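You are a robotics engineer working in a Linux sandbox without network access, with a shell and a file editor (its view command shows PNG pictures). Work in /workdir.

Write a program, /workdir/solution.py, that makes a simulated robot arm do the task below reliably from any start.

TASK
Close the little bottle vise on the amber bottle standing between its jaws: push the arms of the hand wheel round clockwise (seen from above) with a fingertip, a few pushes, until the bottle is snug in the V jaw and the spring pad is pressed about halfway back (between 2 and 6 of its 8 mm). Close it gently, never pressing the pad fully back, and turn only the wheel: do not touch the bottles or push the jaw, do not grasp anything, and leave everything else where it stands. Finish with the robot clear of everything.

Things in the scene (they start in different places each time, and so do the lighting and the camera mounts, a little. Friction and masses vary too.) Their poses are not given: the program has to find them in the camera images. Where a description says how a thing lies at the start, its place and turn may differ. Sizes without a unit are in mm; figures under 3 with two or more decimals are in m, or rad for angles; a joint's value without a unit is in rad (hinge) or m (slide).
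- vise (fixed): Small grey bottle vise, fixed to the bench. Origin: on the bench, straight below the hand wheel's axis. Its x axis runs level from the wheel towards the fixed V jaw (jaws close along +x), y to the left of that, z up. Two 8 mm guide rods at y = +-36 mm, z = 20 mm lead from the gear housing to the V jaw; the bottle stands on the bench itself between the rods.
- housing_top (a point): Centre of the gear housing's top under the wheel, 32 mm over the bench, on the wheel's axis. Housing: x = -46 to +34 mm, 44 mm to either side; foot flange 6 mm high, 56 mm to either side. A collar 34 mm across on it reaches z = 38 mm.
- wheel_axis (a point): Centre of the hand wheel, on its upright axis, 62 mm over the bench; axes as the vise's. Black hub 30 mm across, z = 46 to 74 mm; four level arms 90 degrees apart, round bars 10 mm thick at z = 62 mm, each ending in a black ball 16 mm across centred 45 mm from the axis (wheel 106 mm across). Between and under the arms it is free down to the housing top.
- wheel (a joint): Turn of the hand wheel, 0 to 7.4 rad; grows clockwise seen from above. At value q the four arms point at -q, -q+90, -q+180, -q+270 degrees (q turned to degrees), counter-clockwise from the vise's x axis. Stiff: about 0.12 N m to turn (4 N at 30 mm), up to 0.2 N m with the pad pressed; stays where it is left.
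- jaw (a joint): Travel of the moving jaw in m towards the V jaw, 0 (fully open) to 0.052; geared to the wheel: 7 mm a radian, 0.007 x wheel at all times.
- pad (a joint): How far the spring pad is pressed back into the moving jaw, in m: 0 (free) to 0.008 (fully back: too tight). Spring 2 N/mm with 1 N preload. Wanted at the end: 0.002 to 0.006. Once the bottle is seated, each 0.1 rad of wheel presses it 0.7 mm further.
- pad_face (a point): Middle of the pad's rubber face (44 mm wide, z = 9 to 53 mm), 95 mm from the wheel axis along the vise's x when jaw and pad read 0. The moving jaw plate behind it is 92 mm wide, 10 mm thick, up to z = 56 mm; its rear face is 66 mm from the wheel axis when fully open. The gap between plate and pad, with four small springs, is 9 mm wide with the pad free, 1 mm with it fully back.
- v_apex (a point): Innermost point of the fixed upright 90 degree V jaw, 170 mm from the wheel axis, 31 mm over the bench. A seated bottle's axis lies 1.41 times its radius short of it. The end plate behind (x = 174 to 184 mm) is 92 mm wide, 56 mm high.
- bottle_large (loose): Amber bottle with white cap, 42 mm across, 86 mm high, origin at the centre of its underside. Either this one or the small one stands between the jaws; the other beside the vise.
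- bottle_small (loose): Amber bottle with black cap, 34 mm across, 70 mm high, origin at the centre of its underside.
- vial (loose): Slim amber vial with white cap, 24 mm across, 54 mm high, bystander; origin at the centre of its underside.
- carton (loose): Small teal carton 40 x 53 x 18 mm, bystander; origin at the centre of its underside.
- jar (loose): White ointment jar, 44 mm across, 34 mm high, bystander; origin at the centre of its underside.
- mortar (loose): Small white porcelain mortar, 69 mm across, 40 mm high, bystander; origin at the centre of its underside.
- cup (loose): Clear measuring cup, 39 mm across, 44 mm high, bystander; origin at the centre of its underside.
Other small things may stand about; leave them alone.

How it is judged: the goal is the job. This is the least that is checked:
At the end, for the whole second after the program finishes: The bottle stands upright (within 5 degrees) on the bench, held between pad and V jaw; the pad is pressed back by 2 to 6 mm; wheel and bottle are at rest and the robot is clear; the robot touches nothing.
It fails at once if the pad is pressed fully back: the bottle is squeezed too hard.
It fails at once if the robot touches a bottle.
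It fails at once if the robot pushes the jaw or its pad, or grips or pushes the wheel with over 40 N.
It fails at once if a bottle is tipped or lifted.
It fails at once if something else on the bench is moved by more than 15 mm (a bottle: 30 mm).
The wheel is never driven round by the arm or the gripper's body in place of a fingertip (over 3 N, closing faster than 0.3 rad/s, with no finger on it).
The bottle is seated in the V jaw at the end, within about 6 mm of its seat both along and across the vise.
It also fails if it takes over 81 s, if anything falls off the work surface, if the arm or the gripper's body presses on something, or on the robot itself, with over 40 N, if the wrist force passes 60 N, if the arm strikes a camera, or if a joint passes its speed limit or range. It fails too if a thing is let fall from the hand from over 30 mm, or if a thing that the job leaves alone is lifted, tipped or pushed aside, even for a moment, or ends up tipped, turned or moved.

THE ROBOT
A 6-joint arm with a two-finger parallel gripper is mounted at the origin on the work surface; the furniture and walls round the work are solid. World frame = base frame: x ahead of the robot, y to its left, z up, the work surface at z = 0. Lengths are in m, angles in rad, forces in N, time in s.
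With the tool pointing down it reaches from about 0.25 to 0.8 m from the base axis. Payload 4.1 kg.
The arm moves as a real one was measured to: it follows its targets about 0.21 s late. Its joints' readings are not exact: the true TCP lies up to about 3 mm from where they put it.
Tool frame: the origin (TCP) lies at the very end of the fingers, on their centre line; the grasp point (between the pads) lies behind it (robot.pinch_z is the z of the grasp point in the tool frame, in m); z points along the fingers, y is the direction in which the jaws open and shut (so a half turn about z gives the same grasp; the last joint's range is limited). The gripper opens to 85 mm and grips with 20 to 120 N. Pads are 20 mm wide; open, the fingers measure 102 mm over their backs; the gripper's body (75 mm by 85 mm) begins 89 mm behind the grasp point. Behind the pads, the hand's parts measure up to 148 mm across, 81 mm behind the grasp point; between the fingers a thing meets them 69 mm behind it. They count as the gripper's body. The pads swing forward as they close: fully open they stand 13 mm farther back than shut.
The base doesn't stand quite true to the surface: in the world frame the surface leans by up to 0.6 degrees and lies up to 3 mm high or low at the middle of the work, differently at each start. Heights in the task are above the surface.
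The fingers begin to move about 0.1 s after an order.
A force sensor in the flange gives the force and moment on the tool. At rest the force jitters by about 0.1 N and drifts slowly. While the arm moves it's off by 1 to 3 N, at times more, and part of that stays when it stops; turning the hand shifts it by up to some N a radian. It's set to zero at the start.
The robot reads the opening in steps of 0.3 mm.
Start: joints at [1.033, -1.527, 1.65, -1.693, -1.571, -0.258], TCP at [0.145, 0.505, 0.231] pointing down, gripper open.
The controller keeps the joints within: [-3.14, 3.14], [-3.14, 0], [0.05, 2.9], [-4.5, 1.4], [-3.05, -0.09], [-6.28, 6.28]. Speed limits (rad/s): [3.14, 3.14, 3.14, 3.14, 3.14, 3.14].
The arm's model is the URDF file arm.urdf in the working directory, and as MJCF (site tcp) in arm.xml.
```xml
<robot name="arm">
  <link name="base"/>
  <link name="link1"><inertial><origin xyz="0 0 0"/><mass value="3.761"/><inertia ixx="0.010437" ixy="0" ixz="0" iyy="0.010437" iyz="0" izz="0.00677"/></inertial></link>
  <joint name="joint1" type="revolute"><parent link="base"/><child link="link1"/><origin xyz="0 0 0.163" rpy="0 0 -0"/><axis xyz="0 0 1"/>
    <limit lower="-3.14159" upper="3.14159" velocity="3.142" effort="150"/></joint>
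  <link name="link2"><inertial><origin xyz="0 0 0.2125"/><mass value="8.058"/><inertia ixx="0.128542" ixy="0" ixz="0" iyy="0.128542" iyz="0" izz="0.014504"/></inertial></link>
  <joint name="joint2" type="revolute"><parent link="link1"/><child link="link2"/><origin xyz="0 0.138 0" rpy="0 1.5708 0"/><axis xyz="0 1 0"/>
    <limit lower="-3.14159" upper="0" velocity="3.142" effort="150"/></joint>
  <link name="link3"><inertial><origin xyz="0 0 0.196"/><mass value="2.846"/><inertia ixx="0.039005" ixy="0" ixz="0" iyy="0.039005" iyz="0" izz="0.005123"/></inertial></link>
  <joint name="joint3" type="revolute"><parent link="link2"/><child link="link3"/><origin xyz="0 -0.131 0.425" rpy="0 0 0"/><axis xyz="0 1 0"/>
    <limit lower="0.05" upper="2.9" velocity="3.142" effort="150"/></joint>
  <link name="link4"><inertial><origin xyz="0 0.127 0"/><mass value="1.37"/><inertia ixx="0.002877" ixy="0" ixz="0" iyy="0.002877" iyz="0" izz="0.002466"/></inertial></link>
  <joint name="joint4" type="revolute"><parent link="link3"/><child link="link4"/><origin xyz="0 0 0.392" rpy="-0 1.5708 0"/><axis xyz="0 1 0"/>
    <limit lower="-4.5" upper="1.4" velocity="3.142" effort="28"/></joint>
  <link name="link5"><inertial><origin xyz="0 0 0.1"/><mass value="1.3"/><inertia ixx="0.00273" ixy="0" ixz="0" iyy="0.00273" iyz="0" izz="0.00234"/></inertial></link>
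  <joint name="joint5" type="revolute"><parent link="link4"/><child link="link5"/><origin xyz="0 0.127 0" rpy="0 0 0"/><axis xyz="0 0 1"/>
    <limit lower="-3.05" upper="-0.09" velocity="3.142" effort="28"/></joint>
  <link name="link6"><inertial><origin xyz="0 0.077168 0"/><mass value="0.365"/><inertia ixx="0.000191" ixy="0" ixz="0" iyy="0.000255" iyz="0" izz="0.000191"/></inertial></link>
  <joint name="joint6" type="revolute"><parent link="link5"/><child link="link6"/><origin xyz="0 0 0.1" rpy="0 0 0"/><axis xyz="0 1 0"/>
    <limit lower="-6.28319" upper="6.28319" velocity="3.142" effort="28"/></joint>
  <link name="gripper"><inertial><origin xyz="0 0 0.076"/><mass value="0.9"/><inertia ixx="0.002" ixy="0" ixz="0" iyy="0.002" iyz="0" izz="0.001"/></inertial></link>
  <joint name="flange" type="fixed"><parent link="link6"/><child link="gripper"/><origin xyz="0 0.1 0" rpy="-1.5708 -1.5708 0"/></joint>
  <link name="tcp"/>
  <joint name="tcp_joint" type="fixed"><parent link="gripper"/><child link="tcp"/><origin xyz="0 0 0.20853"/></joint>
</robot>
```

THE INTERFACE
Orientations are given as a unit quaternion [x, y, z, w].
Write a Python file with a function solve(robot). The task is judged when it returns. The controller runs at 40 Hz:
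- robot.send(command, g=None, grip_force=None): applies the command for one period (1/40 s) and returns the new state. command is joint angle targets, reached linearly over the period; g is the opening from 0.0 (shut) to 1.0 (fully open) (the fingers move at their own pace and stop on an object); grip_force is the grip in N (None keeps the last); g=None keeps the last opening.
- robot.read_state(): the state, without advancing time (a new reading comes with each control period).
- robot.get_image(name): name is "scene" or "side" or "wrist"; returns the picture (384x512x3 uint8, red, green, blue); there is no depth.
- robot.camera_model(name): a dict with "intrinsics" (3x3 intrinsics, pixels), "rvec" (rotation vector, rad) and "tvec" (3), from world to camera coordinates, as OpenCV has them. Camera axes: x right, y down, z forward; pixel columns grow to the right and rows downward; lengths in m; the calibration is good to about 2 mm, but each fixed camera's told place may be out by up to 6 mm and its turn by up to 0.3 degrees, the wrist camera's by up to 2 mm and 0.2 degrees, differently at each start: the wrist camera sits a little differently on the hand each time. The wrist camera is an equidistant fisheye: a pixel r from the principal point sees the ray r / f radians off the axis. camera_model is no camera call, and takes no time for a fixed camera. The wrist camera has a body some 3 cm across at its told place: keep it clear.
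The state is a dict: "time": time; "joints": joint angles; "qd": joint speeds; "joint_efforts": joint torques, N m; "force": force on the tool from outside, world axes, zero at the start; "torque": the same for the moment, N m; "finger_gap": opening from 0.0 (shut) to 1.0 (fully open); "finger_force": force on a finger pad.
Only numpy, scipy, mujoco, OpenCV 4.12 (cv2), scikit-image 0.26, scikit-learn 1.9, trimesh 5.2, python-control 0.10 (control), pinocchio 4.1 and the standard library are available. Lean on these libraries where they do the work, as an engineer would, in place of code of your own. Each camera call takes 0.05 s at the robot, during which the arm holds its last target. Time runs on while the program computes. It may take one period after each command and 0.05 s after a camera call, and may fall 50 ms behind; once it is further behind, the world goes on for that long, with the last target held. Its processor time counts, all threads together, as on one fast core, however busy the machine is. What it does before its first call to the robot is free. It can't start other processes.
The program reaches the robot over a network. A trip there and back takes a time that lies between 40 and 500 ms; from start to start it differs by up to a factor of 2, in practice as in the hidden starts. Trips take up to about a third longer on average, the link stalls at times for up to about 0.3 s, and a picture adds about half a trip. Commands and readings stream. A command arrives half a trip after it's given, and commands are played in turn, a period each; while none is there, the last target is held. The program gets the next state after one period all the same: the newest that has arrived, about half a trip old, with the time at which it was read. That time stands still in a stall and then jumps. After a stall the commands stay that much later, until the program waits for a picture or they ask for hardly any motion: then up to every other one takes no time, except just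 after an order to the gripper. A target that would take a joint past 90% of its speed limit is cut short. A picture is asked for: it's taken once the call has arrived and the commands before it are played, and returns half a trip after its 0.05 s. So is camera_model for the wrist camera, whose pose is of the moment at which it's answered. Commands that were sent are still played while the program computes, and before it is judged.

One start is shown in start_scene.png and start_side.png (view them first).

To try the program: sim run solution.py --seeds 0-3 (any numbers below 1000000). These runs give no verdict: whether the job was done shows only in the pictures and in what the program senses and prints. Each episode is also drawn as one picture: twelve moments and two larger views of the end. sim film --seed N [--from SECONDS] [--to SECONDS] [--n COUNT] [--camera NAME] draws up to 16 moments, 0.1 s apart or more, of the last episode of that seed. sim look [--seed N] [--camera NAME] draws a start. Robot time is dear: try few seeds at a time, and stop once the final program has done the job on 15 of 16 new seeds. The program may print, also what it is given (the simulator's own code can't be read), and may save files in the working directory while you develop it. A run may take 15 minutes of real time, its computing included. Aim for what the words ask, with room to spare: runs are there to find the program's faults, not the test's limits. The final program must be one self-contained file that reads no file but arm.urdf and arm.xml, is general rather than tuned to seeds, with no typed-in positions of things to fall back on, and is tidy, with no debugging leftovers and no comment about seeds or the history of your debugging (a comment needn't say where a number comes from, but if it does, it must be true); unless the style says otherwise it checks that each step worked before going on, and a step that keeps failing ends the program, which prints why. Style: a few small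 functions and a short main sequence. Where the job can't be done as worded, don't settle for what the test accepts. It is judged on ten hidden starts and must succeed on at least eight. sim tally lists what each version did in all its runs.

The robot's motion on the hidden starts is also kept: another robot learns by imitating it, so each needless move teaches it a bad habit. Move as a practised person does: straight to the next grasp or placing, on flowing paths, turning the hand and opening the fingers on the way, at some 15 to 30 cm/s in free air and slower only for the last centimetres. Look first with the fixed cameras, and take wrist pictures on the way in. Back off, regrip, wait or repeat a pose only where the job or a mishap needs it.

View /workdir/start_scene.png

View /workdir/start_side.png

```bash
cd /workdir; ls -la; cat arm.xml; sim --help; nproc
```

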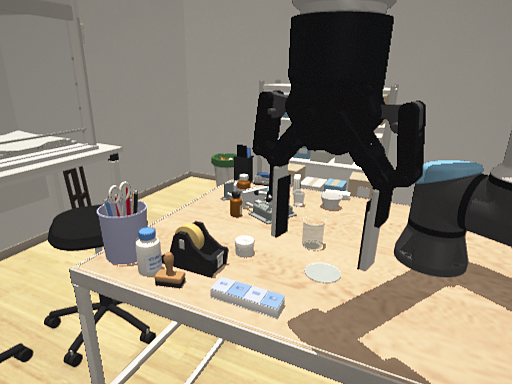

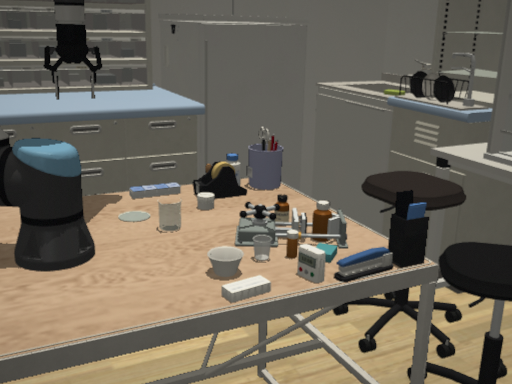

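```text
total 544
drwxr-xr-x  3 agent agent   4096 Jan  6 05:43 .
drwxr-xr-x 23 root  root    4096 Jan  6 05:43 ..
-rw-r--r--  1 agent agent   2854 Jan  1  1970 arm.urdf
-rw-r--r--  1 agent agent   1909 Jan  1  1970 arm.xml
drwxr-xr-x  2 agent agent   4096 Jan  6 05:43 pics
-rw-r--r--  1 agent agent 290837 Jan  1  1970 start_scene.png
-rw-r--r--  1 agent agent 240171 Jan  1  1970 start_side.png
<mujoco model="arm">
  <compiler angle="radian" eulerseq="XYZ"/>
  <worldbody>
    <body name="link1" pos="0 0 0.163" euler="0 0 -0">
      <joint name="joint1" axis="0 0 1" range="-3.14159 3.14159" armature="2.92"/>
      <inertial pos="0 0 0" mass="3.761" fullinertia="0.010437 0.010437 0.00677 0 0 0"/>
      <body name="link2" pos="0 0.138 0" euler="0 1.5708 0">
        <joint name="joint2" axis="0 1 0" range="-3.14159 0" armature="2.92"/>
        <inertial pos="0 0 0.2125" mass="8.058" fullinertia="0.128542 0.128542 0.014504 0 0 0"/>
        <body name="link3" pos="0 -0.131 0.425" euler="0 0 0">
          <joint name="joint3" axis="0 1 0" range="0.05 2.9" armature="2.59"/>
          <inertial pos="0 0 0.196" mass="2.846" fullinertia="0.039005 0.039005 0.005123 0 0 0"/>
          <body name="link4" pos="0 0 0.392" euler="-0 1.5708 0">
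            <joint name="joint4" axis="0 1 0" range="-4.5 1.4" armature="0.303"/>
            <inertial pos="0 0.127 0" mass="1.37" fullinertia="0.002877 0.002877 0.002466 0 0 0"/>
            <body name="link5" pos="0 0.127 0" euler="0 0 0">
              <joint name="joint5" axis="0 0 1" range="-3.05 -0.09" armature="0.298"/>
              <inertial pos="0 0 0.1" mass="1.3" fullinertia="0.00273 0.00273 0.00234 0 0 0"/>
              <body name="link6" pos="0 0 0.1" euler="0 0 0">
                <joint name="joint6" axis="0 1 0" range="-6.28319 6.28319" armature="0.292"/>
                <inertial pos="0 0.077168 0" mass="0.365" fullinertia="0.000191 0.000255 0.000191 0 0 0"/>
                <body name="gripper" pos="0 0.1 0" euler="-1.5708 -1.5708 0">
                  <inertial pos="0 0 0.076" mass="0.9" diaginertia="0.002 0.002 0.001"/>
                  <site name="tcp" pos="0 0 0.20853"/>
                </body>
              </body>
            </body>
          </body>
        </body>
      </body>
    </body>
  </worldbody>
</mujoco>usage: sim [-h] {run,look,film,tally} ...

positional arguments:
  {run,look,film,tally}

options:
  -h, --help            show this help message and exit
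4
```

```bash
cd /workdir; sim run --help; sim look --help; sim film --help; sim tally; for s in 0 1 2 3; do sim look --seed $s; done; ls pics
```

```text
usage: sim run [-h] [--seeds SEEDS] [--film] program

positional arguments:
  program

options:
  -h, --help     show this help message and exit
  --seeds SEEDS
  --film
usage: sim look [-h] [--seed SEED] [--camera CAMERA]

options:
  -h, --help       show this help message and exit
  --seed SEED
  --camera CAMERA
usage: sim film [-h] [--seed SEED] [--from START] [--to STOP] [--n N]
                [--camera CAMERA]

options:
  -h, --help       show this help message and exit
  --seed SEED
  --from START
  --to STOP
  --n N
  --camera CAMERA
no runs yet
picture: /workdir/pics/look_1.png
picture: /workdir/pics/look_2.png
picture: /workdir/pics/look_3.png
picture: /workdir/pics/look_4.png
look_1.png
look_2.png
look_3.png
look_4.png
```

View /workdir/pics/look_1.png

View /workdir/pics/look_2.png

View /workdir/pics/look_3.png

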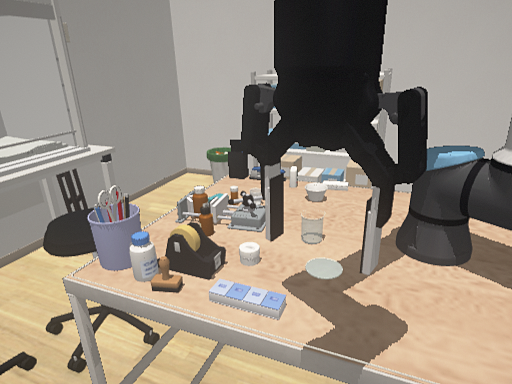

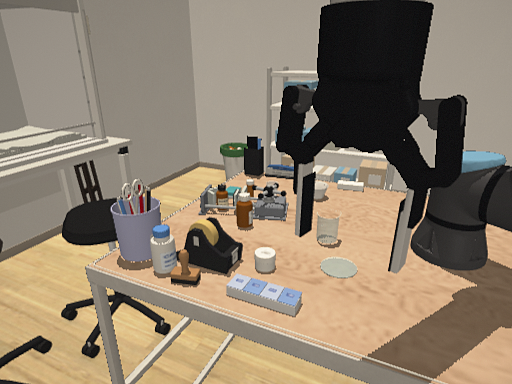

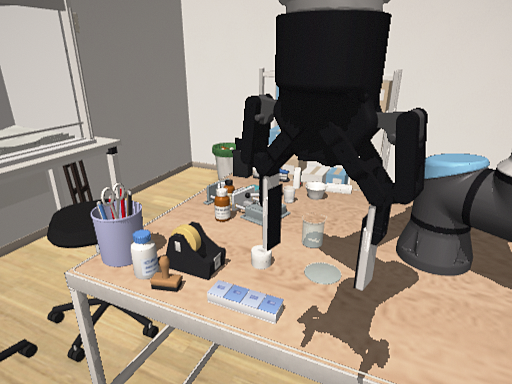

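```bash
cd /workdir; mkdir -p data; cat > probe0.py <<'E'
import numpy as np, pickle, time, cv2
def solve(robot):
    s=robot.read_state(); print(s, robot.pinch_z, [a for a in dir(robot) if not a.startswith('_')])
    d={}
    for n in ['scene','side','wrist']:
        im=robot.get_image(n); m=robot.camera_model(n); d[n]=(im,m); print(n,m, robot.read_state()['time'])
        R=cv2.Rodrigues(np.array(m['rvec'],float))[0]; print(-R.T@np.array(m['tvec']), R)
    d['s']=s
    pickle.dump(d,open('data/p0.pkl','wb'))
    cv2.imwrite('data/w0.png',cv2.resize(d['wrist'][0][:,:,::-1],None,fx=2,fy=2))
E
sim run probe0.py --seeds 0; sim look --seed 0 --camera side;  sim look --seed 2 --camera side
```

```text
seed 0: ran (2.11 s)
  peaks (forces smoothed over 0.04 s; joint_speed as a share of its limit): {'wrist_N': 0.03, 'joint_speed': 0.0}
  printed:
    {'time': 0.0, 'joints': array([ 1.032888, -1.527108,  1.649628, -1.6932  , -1.5708  , -0.258132]), 'qd': array([ 2.45962951e-04, -3.25279736e-04, -1.34931768e-03, -4.56669635e-04,
           -1.05800916e-03, -8.35874565e-05]), 'joint_efforts': array([ 1.68320874e-03, -2.49561251e+01, -2.29573416e+01, -2.51875062e+00,
           -7.73175562e-03,  2.85878902e-03]), 'force': array([0., 0., 0.]), 'torque': array([-4.13250330e-05, -5.81456416e-04,  3.51729033e-04]), 'finger_force': 0.0, 'finger_gap': 1.0002810304449647} -0.0188 ['IKError', 'camera_model', 'get_image', 'pinch_z', 'read_state', 'send']
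    scene {'intrinsics': array([[343.40333885,   0.        , 256.3391652 ],
           [  0.        , 343.40333885, 193.96034022],
           [  0.        ,   0.        ,   1.        ]]), 'rvec': array([ 0.460835  , -2.37520215,  1.59539211]), 'tvec': array([0.38536827, 0.12094022, 0.76950958])} 0.175
    [0.08506157 0.76200888 0.40912985] [[-0.92068902 -0.38949089 -0.0250715 ]
     [-0.12409804  0.35303921 -0.9273419 ]
     [ 0.37004245 -0.85068218 -0.37337438]]
    side {'intrinsics': array([[583.5836824 ,   0.        , 262.87395624],
           [  0.        , 583.5836824 , 189.18164546],
           [  0.        ,   0.        ,   1.        ]]), 'rvec': array([ 1.81478492, -0.46758213,  0.31201259]), 'tvec': array([-0.3959651 ,  0.13336427,  1.15163433])} 0.4
    [-0.13641758 -1.1317638   0.44870587] [[ 0.884166   -0.46648513 -0.02533975]
     [-0.1556472  -0.24300074 -0.95745736]
     [ 0.44048204  0.8504953  -0.2874601 ]]
    wrist {'intrinsics': array([[297.31863964,   0.        , 253.75849441],
           [  0.        , 297.31863964, 190.78812724],
           [  0.        ,   0.        ,   1.        ]]), 'rvec': array([-2.8571862 ,  0.40320347,  0.05159552]), 'tvec': array([-0.00444517,  0.47321859,  0.55843525])} 0.75
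    [0.1700914  0.57549073 0.41914778] [[ 9.60966452e-01 -2.76664463e-01  5.03089431e-04]
     [-2.67623121e-01 -9.29098092e-01  2.55253992e-01]
     [-7.01522893e-02 -2.45425161e-01 -9.66873904e-01]]
1 run
picture: /workdir/pics/look_5.png
picture: /workdir/pics/look_6.png
```

View /workdir/data/w0.png

View /workdir/pics/look_6.png

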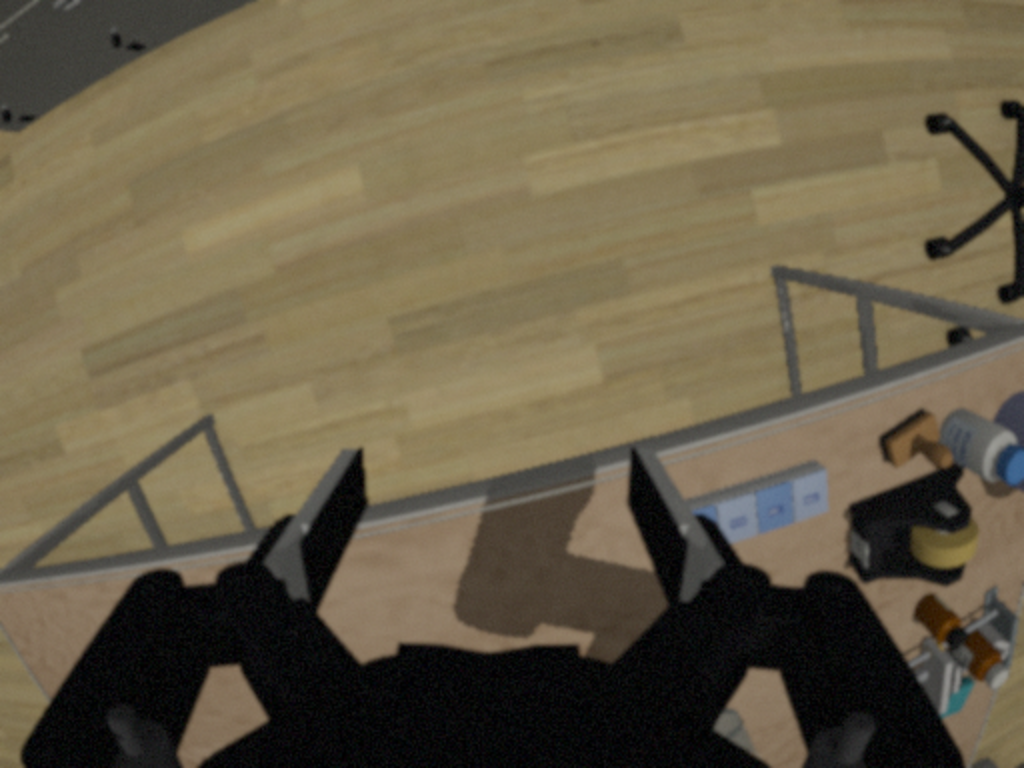

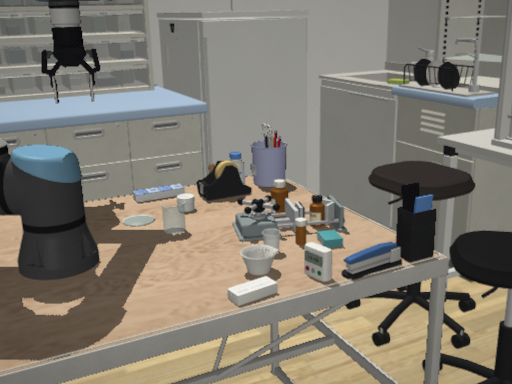

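```bash
cd /workdir; cat > t.py <<'E'
import pickle,numpy as np,cv2,mujoco
d=pickle.load(open('data/p0.pkl','rb'))
im,m=d['side']
cv2.imwrite('data/a.png',cv2.resize(im[170:290,200:380,::-1],None,fx=6,fy=6,interpolation=cv2.INTER_CUBIC))
R=cv2.Rodrigues(m['rvec'])[0];c=-R.T@m['tvec']
for uv,z in [((258,211),.062),((335,215),.05)]:
    r=R.T@np.linalg.inv(m['intrinsics'])@[*uv,1];print(c+r*(z-c[2])/r[2])
M=mujoco.MjModel.from_xml_path('arm.xml');D=mujoco.MjData(M);D.qpos[:]=d['s']['joints'];mujoco.mj_kinematics(M,D)
p=D.site_xpos[0];Rt=D.site_xmat[0].reshape(3,3);print(p,Rt)
m=d['wrist'][1];R=cv2.Rodrigues(m['rvec'])[0];c=-R.T@m['tvec']
print(Rt.T@(c-p),Rt.T@R.T)
E
python t.py
```

View /workdir/data/a.png

```text
[ 0.37506295 -0.11987658  0.062     ]
[ 0.51366666 -0.19521614  0.05      ]
[0.1449821  0.50455901 0.23114284] [[ 2.76137145e-01  9.61118241e-01 -5.66779638e-05]
 [ 9.61118235e-01 -2.76137150e-01 -1.09104589e-04]
 [-1.20513302e-04 -2.43463947e-05 -9.99999992e-01]]
[ 0.07508473  0.00454154 -0.1880141 ] [[-5.48789041e-04 -9.66904565e-01 -2.55137730e-01]
 [ 9.99999710e-01 -6.65178580e-04  3.69899520e-04]
 [-5.27369687e-04 -2.55137453e-01  9.66904650e-01]]
```

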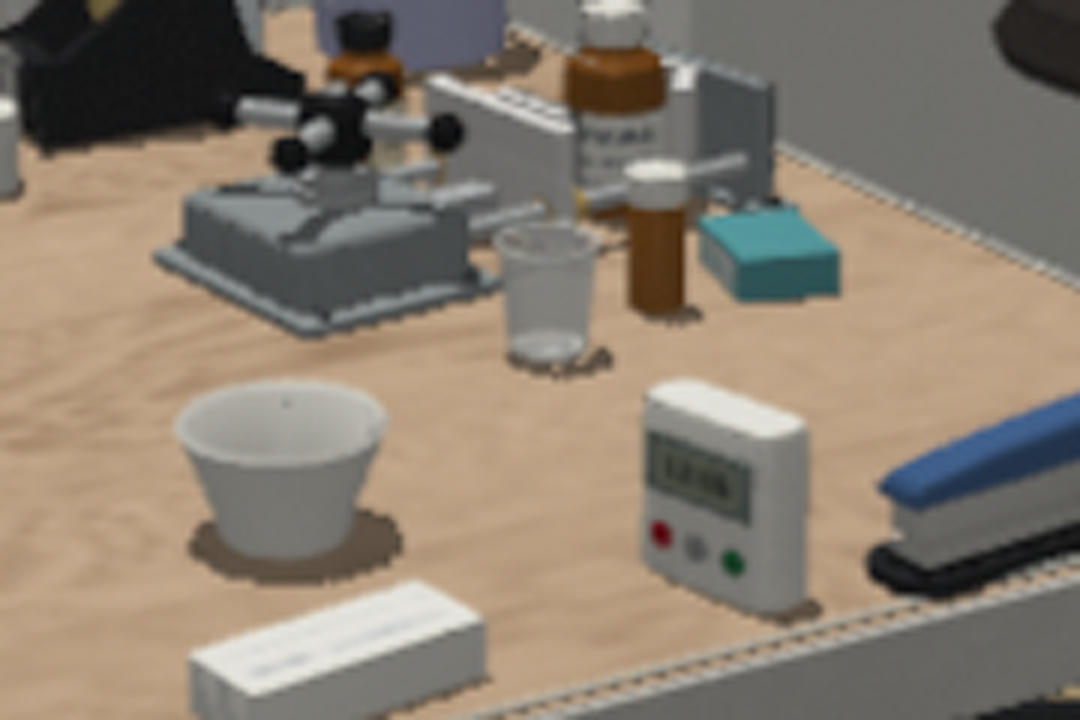

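```bash
cd /workdir; for s in 1 3 4 5 6 7 8 9 10 11 12 13; do sim look --seed $s --camera side; done >/dev/null; python - <<'E'
import cv2,numpy as np
ims=[cv2.resize(cv2.imread(f'pics/look_{i}.png')[150:300,170:420],None,fx=2,fy=2,interpolation=cv2.INTER_CUBIC) for i in range(7,19)]
cv2.imwrite('data/a.png',np.vstack([np.hstack(ims[i:i+3]) for i in range(0,12,3)]))
E
```

View /workdir/data/a.png

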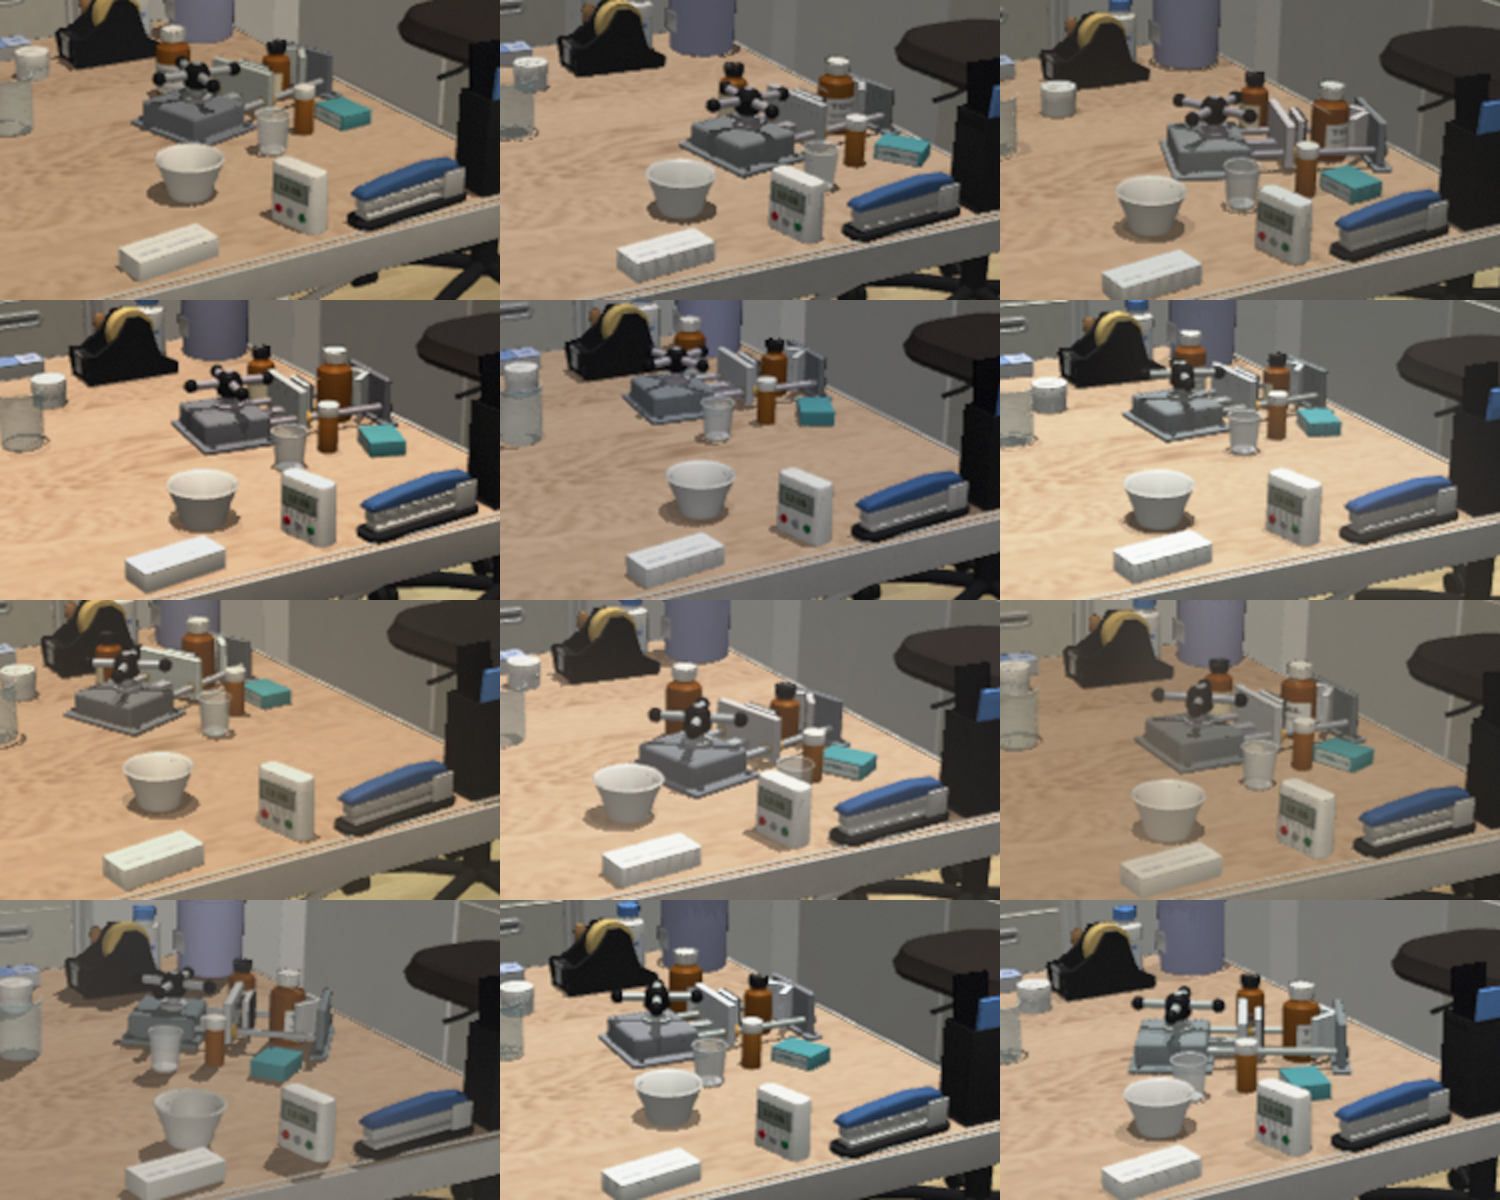

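```bash
cd /workdir; cat > probe1.py <<'E'
import numpy as np, pickle, time, cv2, mujoco, os
from scipy.spatial.transform import Rotation as Rot
M=mujoco.MjModel.from_xml_path('arm.xml');D=mujoco.MjData(M)
def fk(q):
    D.qpos[:]=q;mujoco.mj_kinematics(M,D);mujoco.mj_comPos(M,D);return D.site_xpos[0].copy(),D.site_xmat[0].reshape(3,3).copy()
def ik(p,yaw,q):
    c,s=np.cos(yaw),np.sin(yaw);R=np.array([[c,s,0],[s,-c,0],[0,0,-1]]);q=q.copy()
    for _ in range(50):
        a,b=fk(q);e=np.r_[p-a,Rot.from_matrix(R@b.T).as_rotvec()];J=np.zeros((6,6));mujoco.mj_jacSite(M,D,J[:3],J[3:],0)
        d=np.linalg.solve(J,e);q+=d*min(1,.3/np.abs(d).max())
        if np.abs(e).max()<1e-7:break
    return q
def solve(robot):
    s=robot.read_state();d={'s':s}
    for n in ['scene','side']:
        d[n]=(robot.get_image(n),robot.camera_model(n))
    d['wm0']=robot.camera_model('wrist')
    q=s['joints'];d['w']=[]
    for p,T in [((.36,-.08,.16),2.2),((.37,-.08,.11),.5)]:
        q1=ik(np.array(p),-.1,q);n=int(T*40)
        for i in range(n):
            u=(i+1)/n;robot.send(q+(q1-q)*u*u*(3-2*u),g=0.,grip_force=20)
        for i in range(14):s=robot.send(q1)
        q=q1;im=robot.get_image('wrist');m=robot.camera_model('wrist');s=robot.read_state()
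        d['w'].append((im,m,s,q1));print(s['time'],q1,s['joints']-q1,s['finger_gap'],s['force'],s['finger_force'])
    k=len([f for f in os.listdir('data') if f.startswith('d_')])
    pickle.dump(d,open(f'data/d_{time.time_ns()}.pkl','wb'))
E
sim run probe1.py --seeds 4-9; ls data; python - <<'E'
import cv2,numpy as np,pickle,glob
ims=[pickle.load(open(f,'rb'))['w'][0][0][:,:,::-1] for f in sorted(glob.glob('data/d_*'))]
cv2.imwrite('data/a.png',np.vstack([np.hstack(ims[i:i+3]) for i in range(0,6,3)]))
cv2.imwrite('data/b.png',cv2.resize(pickle.load(open(sorted(glob.glob('data/d_*'))[0],'rb'))['w'][1][0][:,:,::-1],None,fx=3,fy=3,interpolation=cv2.INTER_CUBIC))
E
```

View /workdir/data/a.png

View /workdir/data/b.png

```text
seed 4: ran (6.31 s)
  peaks (forces smoothed over 0.04 s; joint_speed as a share of its limit): {'wrist_N': 0.95, 'joint_speed': 0.35}
  printed:
    3.6333 [-0.59054017 -1.89708015  2.14724756 -1.82096936 -1.57079309 -0.4905365 ] [ 1.16174459e-04  3.61512107e-05 -2.75634989e-05  2.93550375e-05
      2.90867396e-05 -1.14987429e-05] 0.0 [2.57526265 4.45189291 0.4309427 ] 0.0
    4.9333 [-0.5747651  -1.82168501  2.23142972 -1.98054671 -1.57079306 -0.47476142] [-9.49042423e-05 -3.94992876e-04 -4.49722609e-04  9.06709559e-04
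     -6.94015419e-06 -6.65774447e-05] 0.0 [1.26920771 4.30914904 0.99375278] 0.0
seed 5: ran (6.31 s)
  peaks (forces smoothed over 0.04 s; joint_speed as a share of its limit): {'wrist_N': 0.95, 'joint_speed': 0.35}
  printed:
    3.6333 [-0.59054017 -1.89708015  2.14724756 -1.82096936 -1.57079309 -0.4905365 ] [ 1.28174459e-04  4.81512107e-05 -5.15634989e-05 -6.64496249e-06
      1.70867396e-05  1.25012571e-05] 0.0 [ 3.05133692 -1.16168321 -0.71596706] 0.0
    4.9333 [-0.5747651  -1.82168501  2.23142972 -1.98054671 -1.57079306 -0.47476142] [-2.29042423e-05 -1.06992876e-04 -1.49722609e-04  2.82709559e-04
     -6.94015419e-06 -1.85774447e-05] 0.0 [ 3.24770051 -1.78585551  0.42300273] 0.0
seed 6: ran (6.22 s)
  peaks (forces smoothed over 0.04 s; joint_speed as a share of its limit): {'wrist_N': 0.94, 'joint_speed': 0.35}
  printed:
    3.5833 [-0.59054017 -1.89708015  2.14724756 -1.82096936 -1.57079309 -0.4905365 ] [ 1.40174459e-04  6.01512107e-05 -5.15634989e-05  1.73550375e-05
      5.08673961e-06  1.25012571e-05] 0.0 [ 2.40355532 -4.04453829  0.012786  ] 0.0
    4.8583 [-0.5747651  -1.82168501  2.23142972 -1.98054671 -1.57079306 -0.47476142] [-1.09042423e-05 -9.49928757e-05 -8.97226088e-05  2.10709559e-04
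      5.05984581e-06 -6.57744470e-06] 0.0 [ 1.12290716 -4.54808373  0.50755827] 0.0
seed 7: ran (5.86 s)
  peaks (forces smoothed over 0.04 s; joint_speed as a share of its limit): {'wrist_N': 0.95, 'joint_speed': 0.35}
  printed:
    3.3417 [-0.59054017 -1.89708015  2.14724756 -1.82096936 -1.57079309 -0.4905365 ] [ 2.48174459e-04  7.21512107e-05 -9.95634989e-05  1.73550375e-05
      5.08673961e-06  6.05012571e-05] 0.0 [ 0.01399958 -2.14879609 -0.49085506] 0.0
    4.5083 [-0.5747651  -1.82168501  2.23142972 -1.98054671 -1.57079306 -0.47476142] [-4.69042423e-05 -1.54992876e-04 -1.85722609e-04  4.02709559e-04
     -6.94015419e-06 -4.25774447e-05] 0.0 [-0.43443358 -2.83056848  0.33446254] 0.0
seed 8: ran (5.88 s)
  peaks (forces smoothed over 0.04 s; joint_speed as a share of its limit): {'wrist_N': 1.91, 'joint_speed': 0.35}
  printed:
    3.3667 [-0.59054017 -1.89708015  2.14724756 -1.82096936 -1.57079309 -0.4905365 ] [ 1.55617446e-03  3.60151211e-04 -5.31563499e-04  1.37355038e-04
     -1.89132604e-05  2.40501257e-04] 0.0 [-1.14532759  6.52282687 -0.47550642] 0.0
    4.5333 [-0.5747651  -1.82168501  2.23142972 -1.98054671 -1.57079306 -0.47476142] [-3.49042423e-05 -1.54992876e-04 -1.73722609e-04  3.78709559e-04
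     -6.94015419e-06 -3.05774447e-05] 0.0 [-1.11984769  6.39072191  0.64687474] 0.0
seed 9: ran (5.89 s)
  peaks (forces smoothed over 0.04 s; joint_speed as a share of its limit): {'wrist_N': 1.02, 'joint_speed': 0.35}
  printed:
    3.3583 [-0.59054017 -1.89708015  2.14724756 -1.82096936 -1.57079309 -0.4905365 ] [ 4.16174459e-04  9.61512107e-05 -1.59563499e-04  5.33550375e-05
     -6.91326039e-06  6.05012571e-05] 0.0 [-2.67123754 -1.47286989 -1.32488371] 0.0
    4.5333 [-0.5747651  -1.82168501  2.23142972 -1.98054671 -1.57079306 -0.47476142] [-4.69042423e-05 -1.66992876e-04 -1.73722609e-04  3.30709559e-04
     -6.94015419e-06 -5.45774447e-05] 0.0 [-3.42628624 -1.53387907  0.18082831] 0.0
seed 4 drawn, picture: /workdir/pics/film_7_4.png
seed 5 drawn, picture: /workdir/pics/film_7_5.png
seed 6 drawn, picture: /workdir/pics/film_7_6.png
seed 7 drawn, picture: /workdir/pics/film_7_7.png
seed 8 drawn, picture: /workdir/pics/film_7_8.png
seed 9 drawn, picture: /workdir/pics/film_7_9.png
6 run
a.png
d_1799214414746725858.pkl
d_1799214414850336673.pkl
d_1799214415727041321.pkl
d_1799214416099208845.pkl
d_1799214421915987069.pkl
d_1799214423043178626.pkl
p0.pkl
w0.png
```

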